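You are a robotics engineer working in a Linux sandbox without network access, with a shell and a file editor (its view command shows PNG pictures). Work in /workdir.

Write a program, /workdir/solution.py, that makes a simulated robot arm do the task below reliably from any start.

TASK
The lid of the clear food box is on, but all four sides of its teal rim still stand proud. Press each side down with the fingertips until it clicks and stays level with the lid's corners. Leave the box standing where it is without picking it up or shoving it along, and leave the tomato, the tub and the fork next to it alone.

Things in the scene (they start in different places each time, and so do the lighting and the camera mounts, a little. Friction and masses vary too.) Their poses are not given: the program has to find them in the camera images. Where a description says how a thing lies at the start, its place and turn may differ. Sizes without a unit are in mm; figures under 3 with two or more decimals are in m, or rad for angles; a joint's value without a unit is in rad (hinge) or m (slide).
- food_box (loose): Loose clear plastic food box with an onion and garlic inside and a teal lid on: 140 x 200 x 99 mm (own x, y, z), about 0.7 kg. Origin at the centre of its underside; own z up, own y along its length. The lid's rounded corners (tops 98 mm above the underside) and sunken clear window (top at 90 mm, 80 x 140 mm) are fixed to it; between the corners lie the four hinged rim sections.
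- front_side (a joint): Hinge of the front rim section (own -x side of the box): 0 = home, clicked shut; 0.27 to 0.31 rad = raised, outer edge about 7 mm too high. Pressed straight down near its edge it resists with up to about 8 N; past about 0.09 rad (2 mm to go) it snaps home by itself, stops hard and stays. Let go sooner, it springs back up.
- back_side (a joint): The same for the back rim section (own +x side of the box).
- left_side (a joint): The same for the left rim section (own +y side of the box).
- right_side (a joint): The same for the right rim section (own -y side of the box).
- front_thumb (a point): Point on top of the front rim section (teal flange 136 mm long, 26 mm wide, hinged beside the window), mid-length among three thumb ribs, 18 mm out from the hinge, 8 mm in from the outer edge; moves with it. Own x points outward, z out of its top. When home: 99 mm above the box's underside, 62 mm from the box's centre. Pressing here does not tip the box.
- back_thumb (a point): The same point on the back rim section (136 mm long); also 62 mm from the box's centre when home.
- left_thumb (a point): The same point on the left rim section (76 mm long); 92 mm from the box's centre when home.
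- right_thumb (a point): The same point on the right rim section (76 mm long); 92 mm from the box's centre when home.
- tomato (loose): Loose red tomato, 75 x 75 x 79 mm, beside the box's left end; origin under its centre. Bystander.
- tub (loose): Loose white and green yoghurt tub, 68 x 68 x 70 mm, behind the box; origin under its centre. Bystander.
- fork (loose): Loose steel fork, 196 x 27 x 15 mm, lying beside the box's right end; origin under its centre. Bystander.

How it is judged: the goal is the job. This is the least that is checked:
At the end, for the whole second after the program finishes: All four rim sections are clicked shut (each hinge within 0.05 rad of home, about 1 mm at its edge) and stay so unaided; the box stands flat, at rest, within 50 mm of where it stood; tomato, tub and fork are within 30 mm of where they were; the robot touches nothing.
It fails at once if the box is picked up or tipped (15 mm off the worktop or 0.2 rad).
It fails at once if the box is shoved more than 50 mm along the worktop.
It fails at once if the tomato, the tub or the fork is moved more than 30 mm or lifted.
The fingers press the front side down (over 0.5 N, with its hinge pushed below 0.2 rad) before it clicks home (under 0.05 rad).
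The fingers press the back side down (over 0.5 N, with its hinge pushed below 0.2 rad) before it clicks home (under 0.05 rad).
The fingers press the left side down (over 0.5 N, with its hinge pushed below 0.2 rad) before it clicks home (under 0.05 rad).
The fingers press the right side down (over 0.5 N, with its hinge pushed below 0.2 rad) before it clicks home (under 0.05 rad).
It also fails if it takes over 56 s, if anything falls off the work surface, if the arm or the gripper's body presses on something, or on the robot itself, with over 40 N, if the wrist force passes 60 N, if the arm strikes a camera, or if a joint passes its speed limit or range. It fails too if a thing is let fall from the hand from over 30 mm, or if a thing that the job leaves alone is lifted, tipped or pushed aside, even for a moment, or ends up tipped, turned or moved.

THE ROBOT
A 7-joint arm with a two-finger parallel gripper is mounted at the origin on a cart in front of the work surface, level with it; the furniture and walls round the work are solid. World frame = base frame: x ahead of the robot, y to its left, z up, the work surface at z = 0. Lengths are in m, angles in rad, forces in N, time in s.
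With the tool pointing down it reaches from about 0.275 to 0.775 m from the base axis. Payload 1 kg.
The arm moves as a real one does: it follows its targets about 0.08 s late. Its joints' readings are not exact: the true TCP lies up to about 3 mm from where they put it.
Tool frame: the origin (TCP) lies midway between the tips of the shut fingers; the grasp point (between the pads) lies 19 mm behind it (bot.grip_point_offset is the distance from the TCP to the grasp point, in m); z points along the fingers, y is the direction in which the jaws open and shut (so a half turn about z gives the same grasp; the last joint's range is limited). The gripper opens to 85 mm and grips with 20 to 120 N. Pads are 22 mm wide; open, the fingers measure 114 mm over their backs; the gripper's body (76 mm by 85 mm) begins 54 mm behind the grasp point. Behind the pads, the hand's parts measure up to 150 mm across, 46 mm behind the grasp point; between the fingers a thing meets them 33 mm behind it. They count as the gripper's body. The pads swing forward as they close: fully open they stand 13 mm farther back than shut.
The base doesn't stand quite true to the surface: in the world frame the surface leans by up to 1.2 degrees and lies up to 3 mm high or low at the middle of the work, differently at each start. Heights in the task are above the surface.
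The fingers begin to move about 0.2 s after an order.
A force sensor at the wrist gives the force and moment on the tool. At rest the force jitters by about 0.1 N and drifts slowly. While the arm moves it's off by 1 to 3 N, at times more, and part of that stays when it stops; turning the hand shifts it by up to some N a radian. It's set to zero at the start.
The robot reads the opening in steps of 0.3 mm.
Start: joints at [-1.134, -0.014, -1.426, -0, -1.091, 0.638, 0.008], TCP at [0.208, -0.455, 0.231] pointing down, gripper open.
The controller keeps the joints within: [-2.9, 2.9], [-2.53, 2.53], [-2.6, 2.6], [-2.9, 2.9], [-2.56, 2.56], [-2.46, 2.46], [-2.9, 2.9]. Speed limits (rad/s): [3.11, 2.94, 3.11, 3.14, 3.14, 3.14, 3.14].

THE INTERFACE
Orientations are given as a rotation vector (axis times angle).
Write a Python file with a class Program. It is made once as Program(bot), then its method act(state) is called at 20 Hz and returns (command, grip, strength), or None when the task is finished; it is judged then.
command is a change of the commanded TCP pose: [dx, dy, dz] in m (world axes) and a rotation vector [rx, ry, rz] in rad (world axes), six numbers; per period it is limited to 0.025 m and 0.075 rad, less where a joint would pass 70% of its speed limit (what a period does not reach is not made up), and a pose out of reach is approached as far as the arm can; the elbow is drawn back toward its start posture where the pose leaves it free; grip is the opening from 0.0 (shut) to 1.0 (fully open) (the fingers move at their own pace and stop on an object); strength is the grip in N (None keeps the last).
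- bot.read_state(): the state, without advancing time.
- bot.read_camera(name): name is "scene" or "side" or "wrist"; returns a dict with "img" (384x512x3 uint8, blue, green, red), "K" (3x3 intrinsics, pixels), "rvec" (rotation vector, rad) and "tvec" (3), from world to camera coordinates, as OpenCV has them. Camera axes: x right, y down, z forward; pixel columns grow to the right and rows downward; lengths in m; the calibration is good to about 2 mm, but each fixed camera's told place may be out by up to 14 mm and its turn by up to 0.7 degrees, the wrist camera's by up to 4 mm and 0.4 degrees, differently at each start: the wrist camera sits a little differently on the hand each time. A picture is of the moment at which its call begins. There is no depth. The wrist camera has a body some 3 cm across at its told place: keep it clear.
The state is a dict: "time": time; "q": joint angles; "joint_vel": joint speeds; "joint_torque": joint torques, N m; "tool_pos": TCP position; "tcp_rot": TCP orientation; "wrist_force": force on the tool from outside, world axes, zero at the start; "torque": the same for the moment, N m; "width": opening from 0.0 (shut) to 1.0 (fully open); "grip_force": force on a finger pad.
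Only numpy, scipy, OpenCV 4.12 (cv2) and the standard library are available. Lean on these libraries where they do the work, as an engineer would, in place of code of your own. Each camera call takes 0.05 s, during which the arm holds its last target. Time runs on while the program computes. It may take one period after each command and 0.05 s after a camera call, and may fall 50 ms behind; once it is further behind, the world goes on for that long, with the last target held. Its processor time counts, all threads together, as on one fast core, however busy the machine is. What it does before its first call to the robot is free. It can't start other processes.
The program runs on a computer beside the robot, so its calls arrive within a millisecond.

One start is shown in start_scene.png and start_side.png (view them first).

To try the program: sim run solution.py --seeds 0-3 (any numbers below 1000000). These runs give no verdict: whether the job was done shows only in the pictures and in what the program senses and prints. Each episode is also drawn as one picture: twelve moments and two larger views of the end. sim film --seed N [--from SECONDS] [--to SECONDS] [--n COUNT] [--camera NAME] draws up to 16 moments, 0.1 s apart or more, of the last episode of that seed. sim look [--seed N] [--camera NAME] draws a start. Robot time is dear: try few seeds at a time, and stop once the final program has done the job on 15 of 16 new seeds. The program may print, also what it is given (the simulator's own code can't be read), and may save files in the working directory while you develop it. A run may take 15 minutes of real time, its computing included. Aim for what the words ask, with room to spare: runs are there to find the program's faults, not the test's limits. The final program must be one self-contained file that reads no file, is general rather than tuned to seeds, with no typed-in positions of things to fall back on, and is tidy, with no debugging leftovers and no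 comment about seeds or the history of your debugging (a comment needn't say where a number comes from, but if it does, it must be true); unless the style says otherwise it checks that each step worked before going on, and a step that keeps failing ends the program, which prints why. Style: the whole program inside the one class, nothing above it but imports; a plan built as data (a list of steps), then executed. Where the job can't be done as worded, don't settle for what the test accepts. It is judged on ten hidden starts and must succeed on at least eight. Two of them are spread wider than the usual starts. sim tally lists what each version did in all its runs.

View /workdir/start_scene.png

View /workdir/start_side.png

```bash
cd /workdir; ls -la; sim --help; nproc; python3 -c "import cv2,scipy;print(cv2.__version__,scipy.__version__)"
```

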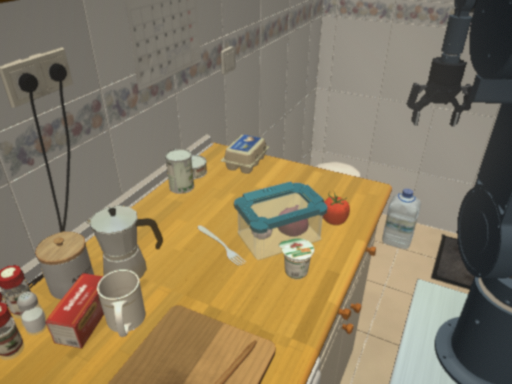

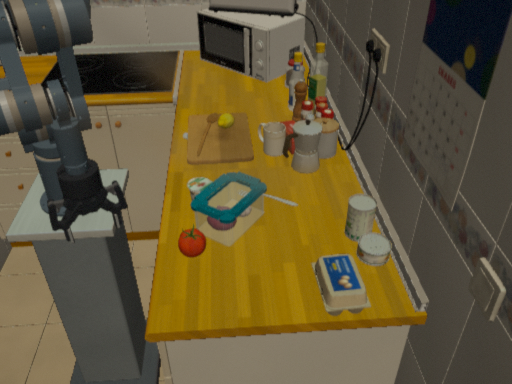

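```text
total 536
drwxr-xr-x  3 agent agent   4096 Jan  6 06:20 .
drwxr-xr-x 23 root  root    4096 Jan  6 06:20 ..
drwxr-xr-x  2 agent agent   4096 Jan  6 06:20 pics
-rw-r--r--  1 agent agent 241174 Jan  1  1970 start_scene.png
-rw-r--r--  1 agent agent 292139 Jan  1  1970 start_side.png
usage: sim [-h] {run,look,film,tally} ...

positional arguments:
  {run,look,film,tally}

options:
  -h, --help            show this help message and exit
4
4.12.0 1.16.1
```

```bash
cd /workdir; sim run --help; sim look --help; sim film --help; for s in 1 2 3 4; do sim look --seed $s; done; ls -la pics
```

```text
usage: sim run [-h] [--seeds SEEDS] [--film] program

positional arguments:
  program

options:
  -h, --help     show this help message and exit
  --seeds SEEDS
  --film
usage: sim look [-h] [--seed SEED] [--camera CAMERA]

options:
  -h, --help       show this help message and exit
  --seed SEED
  --camera CAMERA
usage: sim film [-h] [--seed SEED] [--from START] [--to STOP] [--n N]
                [--camera CAMERA]

options:
  -h, --help       show this help message and exit
  --seed SEED
  --from START
  --to STOP
  --n N
  --camera CAMERA
picture: /workdir/pics/look_1.png
picture: /workdir/pics/look_2.png
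picture: /workdir/pics/look_3.png
picture: /workdir/pics/look_4.png
total 980
drwxr-xr-x 2 agent agent   4096 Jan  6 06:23 .
drwxr-xr-x 3 agent agent   4096 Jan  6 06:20 ..
-rw-r--r-- 1 agent agent 244674 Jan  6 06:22 look_1.png
-rw-r--r-- 1 agent agent 247394 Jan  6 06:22 look_2.png
-rw-r--r-- 1 agent agent 245957 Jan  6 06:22 look_3.png
-rw-r--r-- 1 agent agent 248712 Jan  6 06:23 look_4.png
```

```bash
cd /workdir; python3 -c "
import cv2,numpy as np
im=[cv2.imread(f'pics/look_{i}.png') for i in (1,2,3,4)]
print(im[0].shape)
cv2.imwrite('pics/m.png',np.vstack([np.hstack(im[:2]),np.hstack(im[2:])]))"; sim look --seed 1 --camera wrist
```

View /workdir/pics/m.png

```text
(384, 512, 3)
picture: /workdir/pics/look_5.png
```

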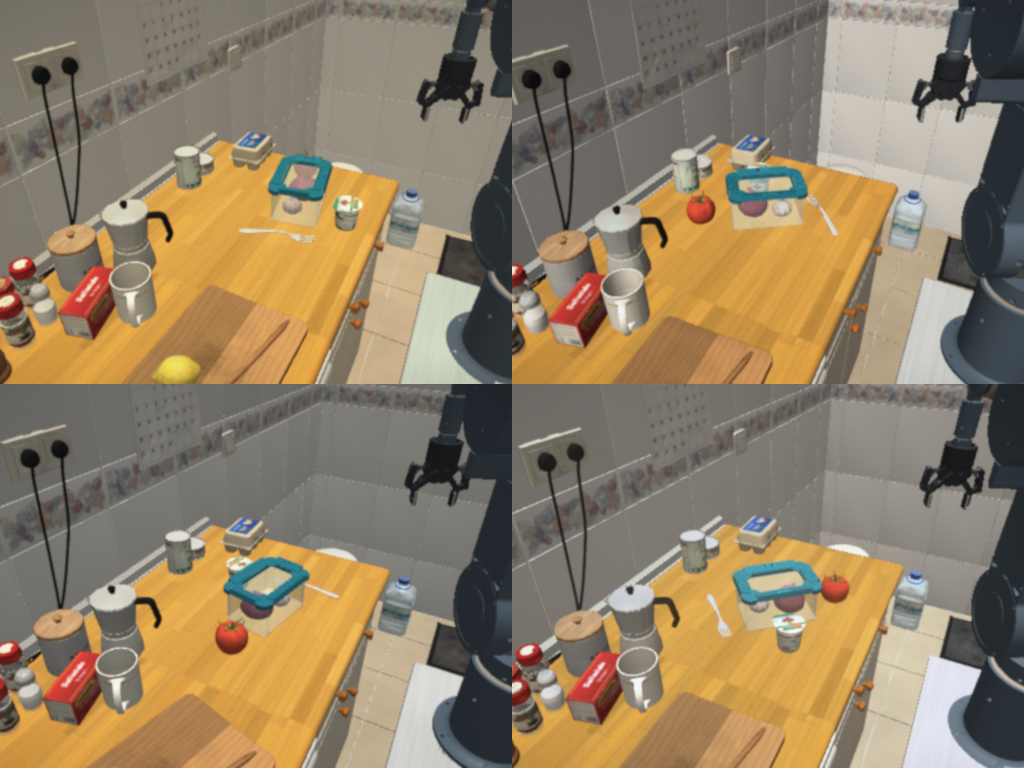

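```bash
cd /workdir; python3 -c "
import cv2,numpy as np
out=[]
for f in ['start_scene.png','start_side.png','pics/look_1.png','pics/look_2.png','pics/look_3.png','pics/look_5.png']:
    im=cv2.imread(f); h=cv2.cvtColor(im,cv2.COLOR_BGR2HSV)
    m=cv2.inRange(h,(82,110,35),(102,255,255))
    print(f,np.percentile(h[m>0],[5,50,95],axis=0).tolist() if m.any() else None)
    o=im.copy(); o[m>0]=(255,0,255); out.append(o)
cv2.imwrite('pics/m.png',np.vstack([np.hstack(out[:3]),np.hstack(out[3:])]))"
```

View /workdir/pics/m.png

```text
start_scene.png [[92.0, 110.0, 119.0], [93.0, 114.0, 127.0], [93.0, 118.0, 140.0]]
start_side.png [[88.0, 117.0, 69.0], [91.0, 226.5, 88.0], [92.0, 255.0, 100.0]]
pics/look_1.png [[92.0, 123.6, 85.0], [93.0, 171.0, 131.0], [93.0, 174.0, 140.0]]
pics/look_2.png [[94.0, 128.0, 109.0], [95.0, 176.0, 129.0], [95.0, 180.0, 147.0]]
pics/look_3.png [[94.0, 128.2, 87.0], [95.0, 175.0, 139.0], [95.0, 178.0, 146.0]]
pics/look_5.png None
```

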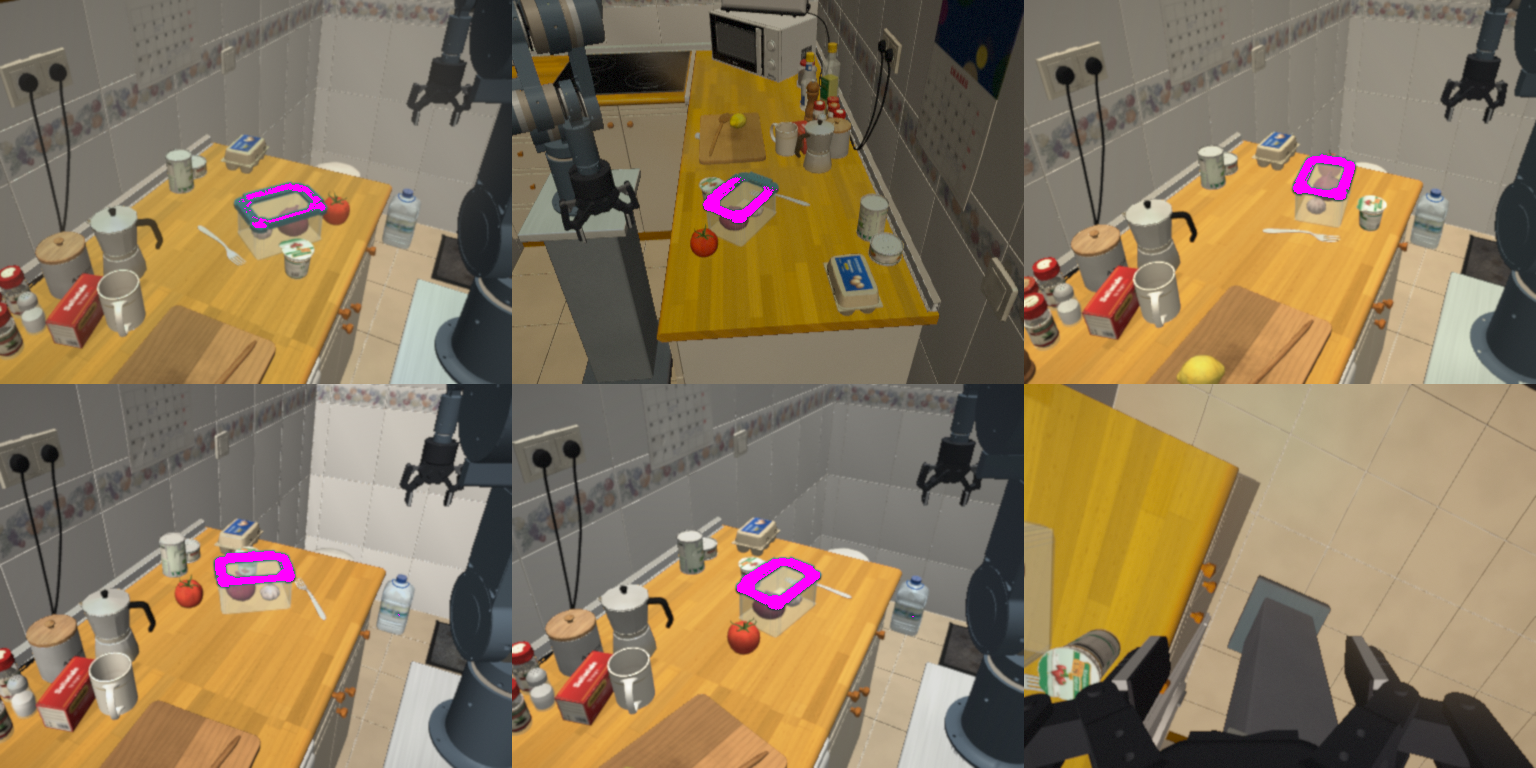

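```bash
cd /workdir; mkdir -p data; cat > probe.py <<'E'
import numpy as np, cv2, pickle, time
from scipy.spatial.transform import Rotation as Rot
class Program:
    def __init__(s,bot):
        s.bot=bot; s.log=[]; s.g=s.run()
    def snap(s,n):
        st=s.bot.read_state(); c=s.bot.read_camera(n); s.log.append((n,c,st)); return c
    def act(s,st):
        s.st=st
        return next(s.g,None)
    def move(s,p,R,grip=0.):
        p0=s.p.copy(); R0=s.R; rv=(R*R0.inv()).as_rotvec()
        n=int(max(np.linalg.norm(p-p0)/.008,np.linalg.norm(rv)/.03,4))
        for i in range(1,n+1):
            u=i/n; u=u*u*(3-2*u)
            pn=p0+(p-p0)*u; Rn=Rot.from_rotvec(rv*u)*R0
            c=np.r_[pn-s.p,(Rn*s.R.inv()).as_rotvec()]; s.p=pn; s.R=Rn
            yield c,grip,None
        for i in range(10): yield np.zeros(6),grip,None
        print(np.round(s.st['time'],2),'err',np.round(s.st['tool_pos']-p,4),'q',np.round(s.st['q'],2),'F',np.round(s.st['wrist_force'],2))
    def run(s):
        s.p=np.array(s.st['tool_pos']); s.R=Rot.from_rotvec(s.st['tcp_rot'])
        print(s.st, s.R.as_matrix(), s.bot.grip_point_offset)
        cs=[]
        for n in ('scene','side','wrist'):
            c=s.snap(n); R=cv2.Rodrigues(np.array(c['rvec']))[0]; o=-R.T@np.ravel(c['tvec'])
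            print(n,o,R,c['K'])
            if n=='wrist':
                print('in tool',s.R.inv().apply(o-s.p), s.R.as_matrix().T@R.T); break
            m=cv2.inRange(cv2.cvtColor(c['img'],cv2.COLOR_BGR2HSV),(82,80,35),(100,255,255))
            k,l,stt,_=cv2.connectedComponentsWithStats(m); j=1+np.argmax(stt[1:,4]); v,u=np.nonzero(l==j)
            d=(R.T@np.linalg.inv(c['K'])@np.c_[u,v,np.ones(len(u))].T).T; P=o+d*((.097-o[2])/d[:,2])[:,None]
            r=cv2.minAreaRect((P[:,:2]*1000).astype(np.float32)); print(r); cs.append(np.array(r[0])/1000)
        c=np.mean(cs,0)
        R0=s.R
        yield from s.move(np.r_[s.p[:2],.3],R0)
        R1=Rot.from_rotvec([0,0,np.arctan2(c[1],c[0])-np.arctan2(s.p[1],s.p[0])])*R0
        for dz,R in ((.3,R1),(.22,R1),(.22,Rot.from_rotvec([0,0,.8])*R1),(.16,R1)):
            yield from s.move(np.r_[c,dz],R)
            s.snap('wrist')
        s.snap('scene');s.snap('side')
        pickle.dump(s.log,open('data/p_%d_%d.pkl'%(c[0]*1000,c[1]*1000),'wb'))
E
sim run probe.py --seeds 0-1; ls data
```

```text
seed 0: ran (10.05 s)
  peaks (forces smoothed over 0.04 s; joint_speed as a share of its limit): {'wrist_N': 1.91, 'joint_speed': 0.28}
  printed:
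    {'time': 0.0, 'q': array([-1.13440472e+00, -1.37545585e-02, -1.42674886e+00,  5.88363629e-05,
           -1.09149299e+00,  6.38383249e-01,  7.61366936e-03]), 'joint_vel': array([-0.00191147, -0.00086797, -0.00181586, -0.00015392,  0.00084752,
            0.00341852,  0.00061204]), 'joint_torque': array([-1.68010817e-01, -3.52144619e+01,  3.65350383e+01, -1.07819255e+00,
            1.98281111e+00, -1.73209379e-02,  7.13720258e-03]), 'tool_pos': array([ 0.2077695 , -0.45442542,  0.23069619]), 'tcp_rot': array([-2.64258967e+00,  1.69756454e+00,  1.64793525e-03]), 'wrist_force': array([0., 0., 0.]), 'torque': array([-0.002476  , -0.00160157, -0.0037243 ]), 'grip_force': 0.0, 'width': 1.0004683840749413} [[ 4.15767808e-01 -9.09470666e-01 -4.87475875e-04]
     [-9.09469898e-01 -4.15768091e-01  1.18267695e-03]
     [-1.27828690e-03 -4.83743678e-05 -9.99999182e-01]] 0.0187
    scene [0.15450354 0.62451256 0.67695709] [[-0.91239228 -0.40862216 -0.02383827]
     [-0.20647312  0.5097466  -0.83518097]
     [ 0.35342493 -0.75709071 -0.54945835]] [[429.77704277   0.         254.74144867]
     [  0.         429.77704277 193.2204692 ]
     [  0.           0.           1.        ]]
    ((547.361083984375, -286.82275390625), (139.3765411376953, 212.324951171875), 14.304401397705078)
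    side [ 0.49288728 -1.22697139  0.87149936] [[ 0.99695985 -0.07339081 -0.0261695 ]
     [-0.06479648 -0.59439464 -0.80155875]
     [ 0.04327203  0.80081758 -0.59734306]] [[478.24546301   0.         253.43742452]
     [  0.         478.24546301 189.8623427 ]
     [  0.           0.           1.        ]]
    ((552.0438842773438, -279.9478759765625), (143.02882385253906, 219.43014526367188), 14.88674545288086)
    wrist [ 0.2329022  -0.52583477  0.37388906] [[-9.09188303e-01 -4.16384322e-01  8.51640708e-04]
     [-3.97541153e-01  8.68648356e-01  2.95653625e-01]
     [-1.23845311e-01  2.68466256e-01 -9.55294828e-01]] [[298.24949315   0.         251.61843315]
     [  0.         298.24949315 195.1159865 ]
     [  0.           0.           1.        ]]
    in tool [ 0.07521098  0.00682535 -0.14328946] [[ 6.76690465e-04 -9.55672275e-01 -2.94431731e-01]
     [ 9.99999365e-01  3.81446191e-04  1.06018630e-03]
     [-9.00880787e-04 -2.94432261e-01  9.55671927e-01]]
    1.05 err [ 0.0002 -0.0005  0.0009] q [-1.13 -0.01 -1.28  0.   -1.11  0.76  0.01] F [ 0.05 -0.09 -0.14]
    3.9 err [ 0.0005 -0.0004  0.0005] q [-0.47  0.35 -0.92  0.   -0.92  0.95  0.01] F [-5.53 -0.87 -0.36]
    4.9 err [ 0.0002 -0.0003  0.0003] q [-0.47  0.34 -1.09  0.   -0.91  0.8   0.01] F [-5.22 -0.67 -0.25]
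    6.75 err [ 0.0004 -0.0003  0.001 ] q [-0.47  0.34 -1.09  0.   -0.91  0.8  -0.79] F [-9.01 -5.17 -0.  ]
    8.6 err [ 0.0002 -0.0003  0.0011] q [-0.47  0.36 -1.19  0.   -0.9   0.7   0.01] F [-5.13 -0.75 -0.02]
seed 1: ran (9.9 s)
  peaks (forces smoothed over 0.04 s; joint_speed as a share of its limit): {'wrist_N': 1.92, 'joint_speed': 0.28}
  printed:
    {'time': 0.0, 'q': array([-1.13440565e+00, -1.37441909e-02, -1.42677240e+00,  4.51190369e-05,
           -1.09149011e+00,  6.38405704e-01,  7.59615748e-03]), 'joint_vel': array([-0.00182031, -0.00014167,  0.00202674,  0.00190742,  0.00119115,
            0.00136644,  0.00103407]), 'joint_torque': array([ 4.21583291e-01, -3.53976117e+01,  2.89689603e+01, -9.70823485e-01,
            1.96995622e+00, -5.66405719e-03,  7.00103238e-03]), 'tool_pos': array([ 0.20775759, -0.45441476,  0.23067954]), 'tcp_rot': array([-2.64258746e+00,  1.69753621e+00,  1.73029230e-03]), 'wrist_force': array([0., 0., 0.]), 'torque': array([ 0.00367517, -0.00840863,  0.00248778]), 'grip_force': 0.0, 'width': 1.0004683840749413} [[ 4.15780882e-01 -9.09464670e-01 -5.22357436e-04]
     [-9.09463845e-01 -4.15781209e-01  1.22542767e-03]
     [-1.33166958e-03 -3.44441959e-05 -9.99999113e-01]] 0.0187
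    scene [0.18487653 0.65344474 0.66555191] [[-0.8909918  -0.45393251  0.00888176]
     [-0.25558308  0.48530539 -0.83615547]
     [ 0.37524778 -0.7472777  -0.5484206 ]] [[429.77704277   0.         254.74144867]
     [  0.         429.77704277 193.2204692 ]
     [  0.           0.           1.        ]]
    ((507.6912536621094, -257.06298828125), (136.17434692382812, 216.03775024414062), 10.646482467651367)
    side [ 0.52539744 -1.2120515   0.90640524] [[ 0.99805299 -0.05538537 -0.02868246]
     [-0.05732722 -0.63340967 -0.77169021]
     [ 0.0245726   0.77183201 -0.6353515 ]] [[478.24546301   0.         253.43742452]
     [  0.         478.24546301 189.8623427 ]
     [  0.           0.           1.        ]]
    ((509.60809326171875, -286.2359619140625), (139.25698852539062, 214.22145080566406), 9.668529510498047)
    wrist [ 0.23289208 -0.5258369   0.37388122] [[-9.09192795e-01 -4.16374504e-01  8.56589320e-04]
     [-3.97528962e-01  8.68650047e-01  2.95665047e-01]
     [-1.23851464e-01  2.68476012e-01 -9.55291289e-01]] [[298.24949315   0.         251.61843315]
     [  0.         298.24949315 195.1159865 ]
     [  0.           0.           1.        ]]
    in tool [ 0.0752156   0.00683212 -0.1433022 ] [[ 6.51433557e-04 -9.55684482e-01 -2.94392164e-01]
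     [ 9.99999390e-01  3.59995819e-04  1.04415395e-03]
     [-8.91901780e-04 -2.94392665e-01  9.55684134e-01]]
    1.05 err [ 0.0002 -0.0005  0.0008] q [-1.13 -0.01 -1.28  0.   -1.11  0.76  0.01] F [-0.04  0.23  0.3 ]
    3.75 err [ 0.0003 -0.0003  0.0005] q [-0.48  0.22 -1.06  0.   -1.    0.87  0.01] F [ 2.08  3.15 -0.23]
    4.75 err [ 0.0001 -0.0002 -0.    ] q [-0.48  0.22 -1.22  0.   -0.98  0.73  0.01] F [2.07 3.26 0.16]
    6.6 err [ 0.0004 -0.0003  0.0008] q [-0.48  0.21 -1.22  0.   -0.98  0.72 -0.79] F [ 1.55  7.33 -0.21]
    8.45 err [ 0.0003 -0.0003  0.0011] q [-0.48  0.23 -1.32  0.   -0.95  0.63  0.01] F [ 2.06  3.01 -0.05]
seed 0 drawn, picture: /workdir/pics/film_2_0.png
seed 1 drawn, picture: /workdir/pics/film_2_1.png
2 run
p_508_-271.pkl
p_549_-283.pkl
```

```bash
cd /workdir; python3 -c "
import cv2,numpy as np,pickle,glob
rows=[]
for f in sorted(glob.glob('data/p_*')):
    L=pickle.load(open(f,'rb'))
    rows.append(np.hstack([L[i][1]['img'] for i in (3,4,6,7)]))
cv2.imwrite('pics/m.png',np.vstack(rows))
cv2.imwrite('pics/n.png',cv2.resize(L[4][1]['img'],None,fx=3,fy=3,interpolation=cv2.INTER_CUBIC))"
```

View /workdir/pics/m.png

View /workdir/pics/n.png

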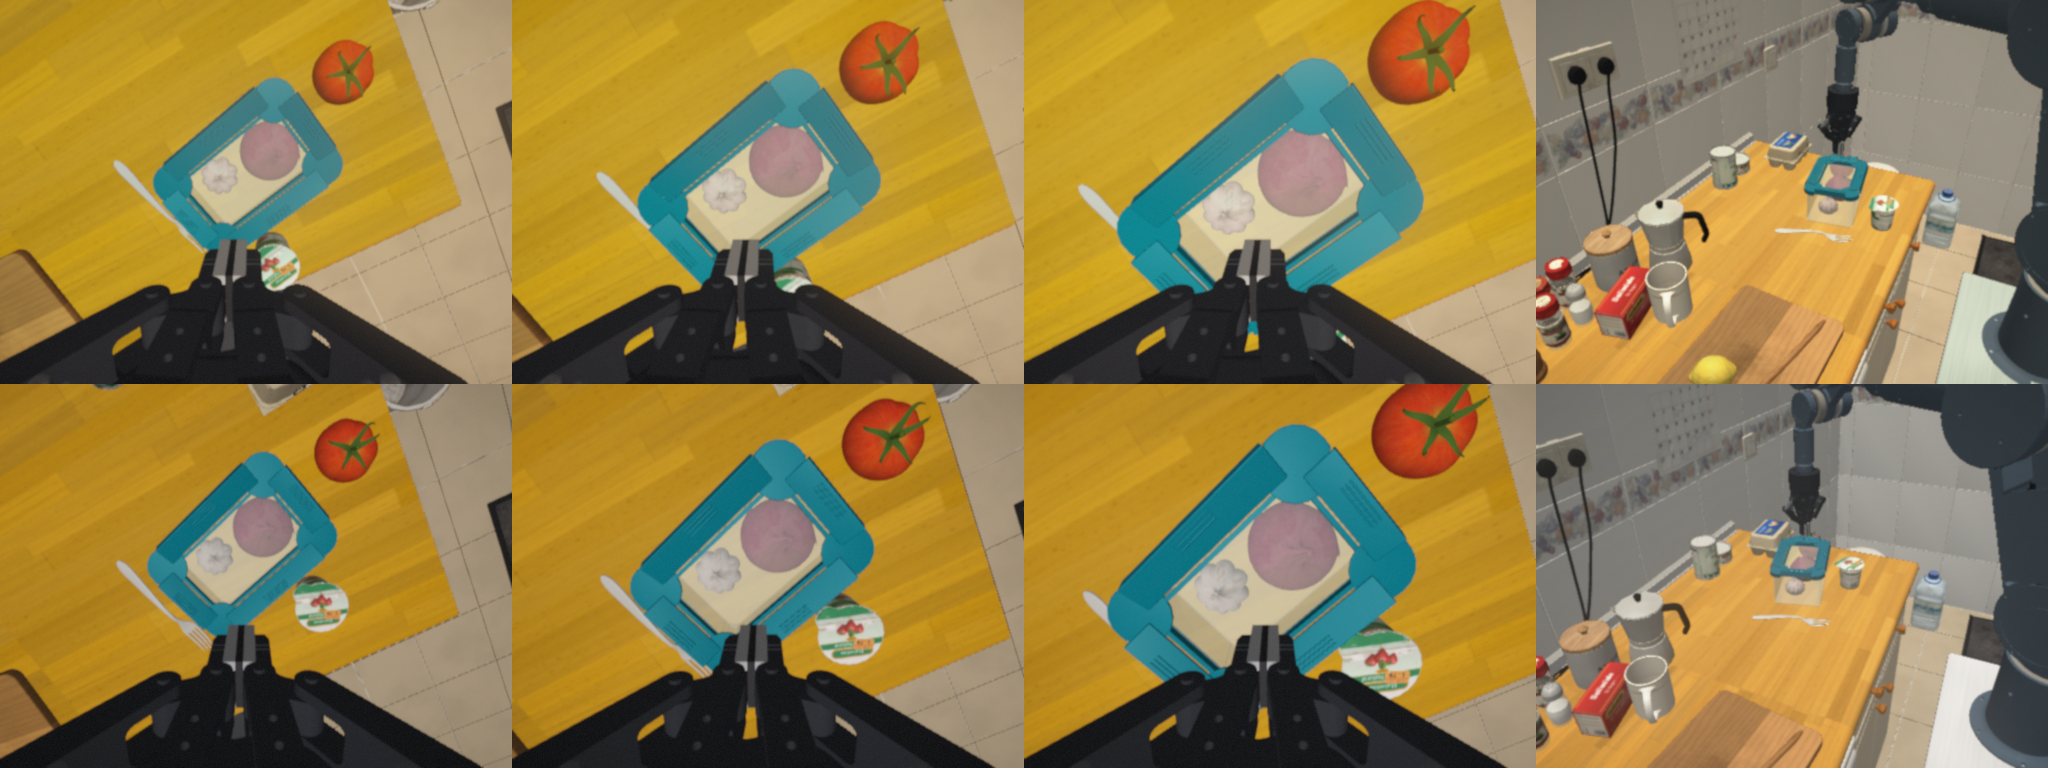

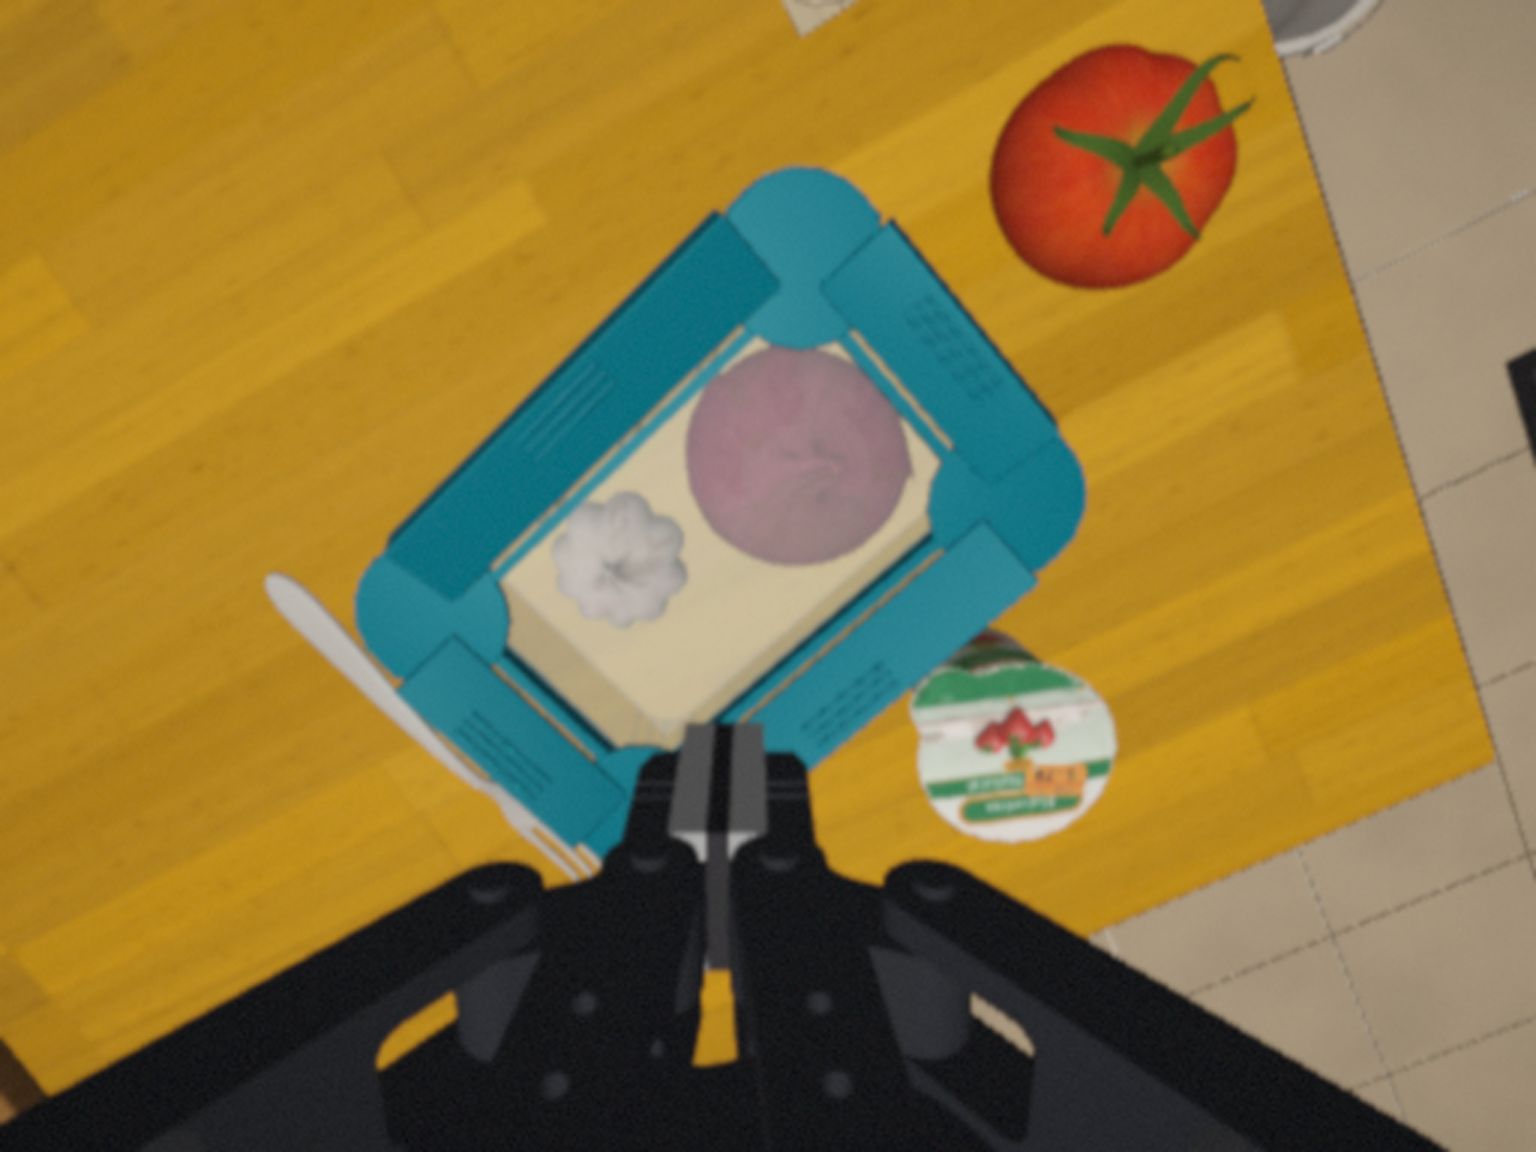

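```bash
cd /workdir; time (for s in $(seq 10 33); do f=$(sim look --seed $s --camera side | sed 's/picture: //'); cp $f data/side_$s.png; done); cat > spread.py <<'E'
import cv2,numpy as np,pickle,glob
L=pickle.load(open('data/p_549_-283.pkl','rb')); c=L[1][1]
R=cv2.Rodrigues(np.array(c['rvec']))[0]; o=-R.T@np.ravel(c['tvec'])
ims=[]
for s in range(10,34):
    im=cv2.imread(f'data/side_{s}.png'); ims.append(im[100:330,120:440]); h=cv2.cvtColor(im,cv2.COLOR_BGR2HSV)
    m=cv2.inRange(h,(82,80,35),(100,255,255))
    k,l,stt,_=cv2.connectedComponentsWithStats(m); j=1+np.argmax(stt[1:,4]); v,u=np.nonzero(l==j)
    d=(R.T@np.linalg.inv(c['K'])@np.c_[u,v,np.ones(len(u))].T).T; P=o+d*((.097-o[2])/d[:,2])[:,None]
    r=cv2.minAreaRect((P[:,:2]*1000).astype(np.float32)); print(s,np.round(r[0]),np.round(r[1]),round(r[2]),round(np.hypot(*r[0])),np.percentile(h[l==j],[5,50,95],axis=0).T.round().tolist(),np.sort(stt[1:,4])[-3:])
cv2.imwrite('pics/m.png',np.vstack([np.hstack(ims[i:i+6]) for i in range(0,24,6)]))
E
python3 spread.py
```

View /workdir/pics/m.png

```text
10 [ 651. -176.] [111. 182.] 16 675 [[85.0, 88.0, 89.0], [82.0, 105.0, 120.0], [85.0, 95.0, 103.0]] [  2   7 600]
11 [ 511. -147.] [133. 204.] 24 532 [[89.0, 91.0, 92.0], [85.0, 104.0, 118.0], [86.0, 99.0, 106.0]] [  1   1 987]
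12 [ 532. -179.] [148. 208.] 54 561 [[91.0, 93.0, 94.0], [129.0, 246.0, 255.0], [66.0, 113.0, 122.0]] [   1    2 1556]
13 [ 560. -133.] [196. 155.] 7 575 [[90.0, 93.0, 93.0], [113.0, 236.0, 255.0], [70.0, 103.0, 117.0]] [   1    2 1442]
14 [ 600. -141.] [228. 145.] 69 616 [[89.0, 92.0, 92.0], [118.0, 238.0, 255.0], [59.0, 86.0, 96.0]] [1485]
15 [ 472. -274.] [152. 203.] 54 546 [[90.0, 92.0, 93.0], [125.0, 252.0, 255.0], [81.0, 125.0, 136.0]] [   1    1 1880]
16 [ 518. -152.] [144. 233.] 18 540 [[90.0, 92.0, 92.0], [116.0, 247.0, 255.0], [70.0, 125.0, 134.0]] [1604]
17 [ 493. -257.] [199. 157.] 23 556 [[87.0, 90.0, 91.0], [129.0, 231.0, 255.0], [62.0, 92.0, 108.0]] [   1    4 1825]
18 [ 506. -151.] [220. 138.] 82 528 [[89.0, 92.0, 92.0], [121.0, 235.0, 255.0], [62.0, 100.0, 115.0]] [   1    1 1432]
19 [ 616. -187.] [146. 221.] 21 644 [[88.0, 92.0, 93.0], [116.0, 244.0, 255.0], [61.0, 88.0, 97.0]] [   1    1 1641]
20 [ 463. -114.] [147. 214.] 40 477 [[89.0, 92.0, 93.0], [112.0, 236.0, 255.0], [77.0, 93.0, 105.0]] [   3    5 1424]
21 [ 528. -229.] [200. 156.] 19 576 [[90.0, 92.0, 93.0], [115.0, 239.0, 255.0], [82.0, 123.0, 143.0]] [   1 1745]
22 [ 524. -225.] [142. 206.] 38 570 [[86.0, 91.0, 92.0], [87.0, 145.0, 156.0], [71.0, 106.0, 113.0]] [   1 1485]
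23 [629. -73.] [149. 225.] 29 634 [[86.0, 90.0, 91.0], [117.0, 203.0, 251.0], [49.0, 86.0, 109.0]] [   1    1 1352]
24 [ 588. -205.] [199. 153.] 24 623 [[90.0, 92.0, 93.0], [115.0, 248.0, 255.0], [77.0, 140.0, 157.0]] [   1    1 1641]
25 [ 539. -243.] [212. 148.] 45 591 [[87.0, 91.0, 92.0], [89.0, 146.0, 163.0], [77.0, 107.0, 117.0]] [   1 1729]
26 [ 479. -221.] [193. 152.] 11 527 [[91.0, 93.0, 93.0], [118.0, 244.0, 255.0], [82.0, 119.0, 135.0]] [   2    2 1619]
27 [ 545. -249.] [205. 159.] 35 599 [[90.0, 92.0, 93.0], [111.0, 245.0, 255.0], [65.0, 103.0, 112.0]] [   1    1 1881]
28 [ 493. -258.] [205. 158.] 36 557 [[92.0, 93.0, 94.0], [117.0, 246.0, 255.0], [68.0, 112.0, 123.0]] [   2    3 1928]
29 [ 468. -240.] [155. 211.] 71 526 [[85.0, 90.0, 91.0], [90.0, 126.0, 138.0], [78.0, 96.0, 108.0]] [   1 1729]
30 [ 401. -235.] [217. 141.] 83 464 [[91.0, 93.0, 94.0], [117.0, 246.0, 255.0], [76.0, 95.0, 108.0]] [   1    2 1725]
31 [ 500. -268.] [153. 208.] 64 567 [[89.0, 92.0, 92.0], [122.0, 241.0, 255.0], [66.0, 104.0, 118.0]] [   1 1906]
32 [441. -93.] [140. 228.] 5 451 [[91.0, 93.0, 94.0], [104.0, 182.0, 194.0], [91.0, 136.0, 148.0]] [   1    2 1382]
33 [561. -96.] [156. 198.] 82 569 [[92.0, 94.0, 95.0], [96.0, 135.0, 156.0], [83.0, 102.0, 114.0]] [   1    1 1313]

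real	4m20.356s
user	0m1.007s
sys	0m1.041s
```

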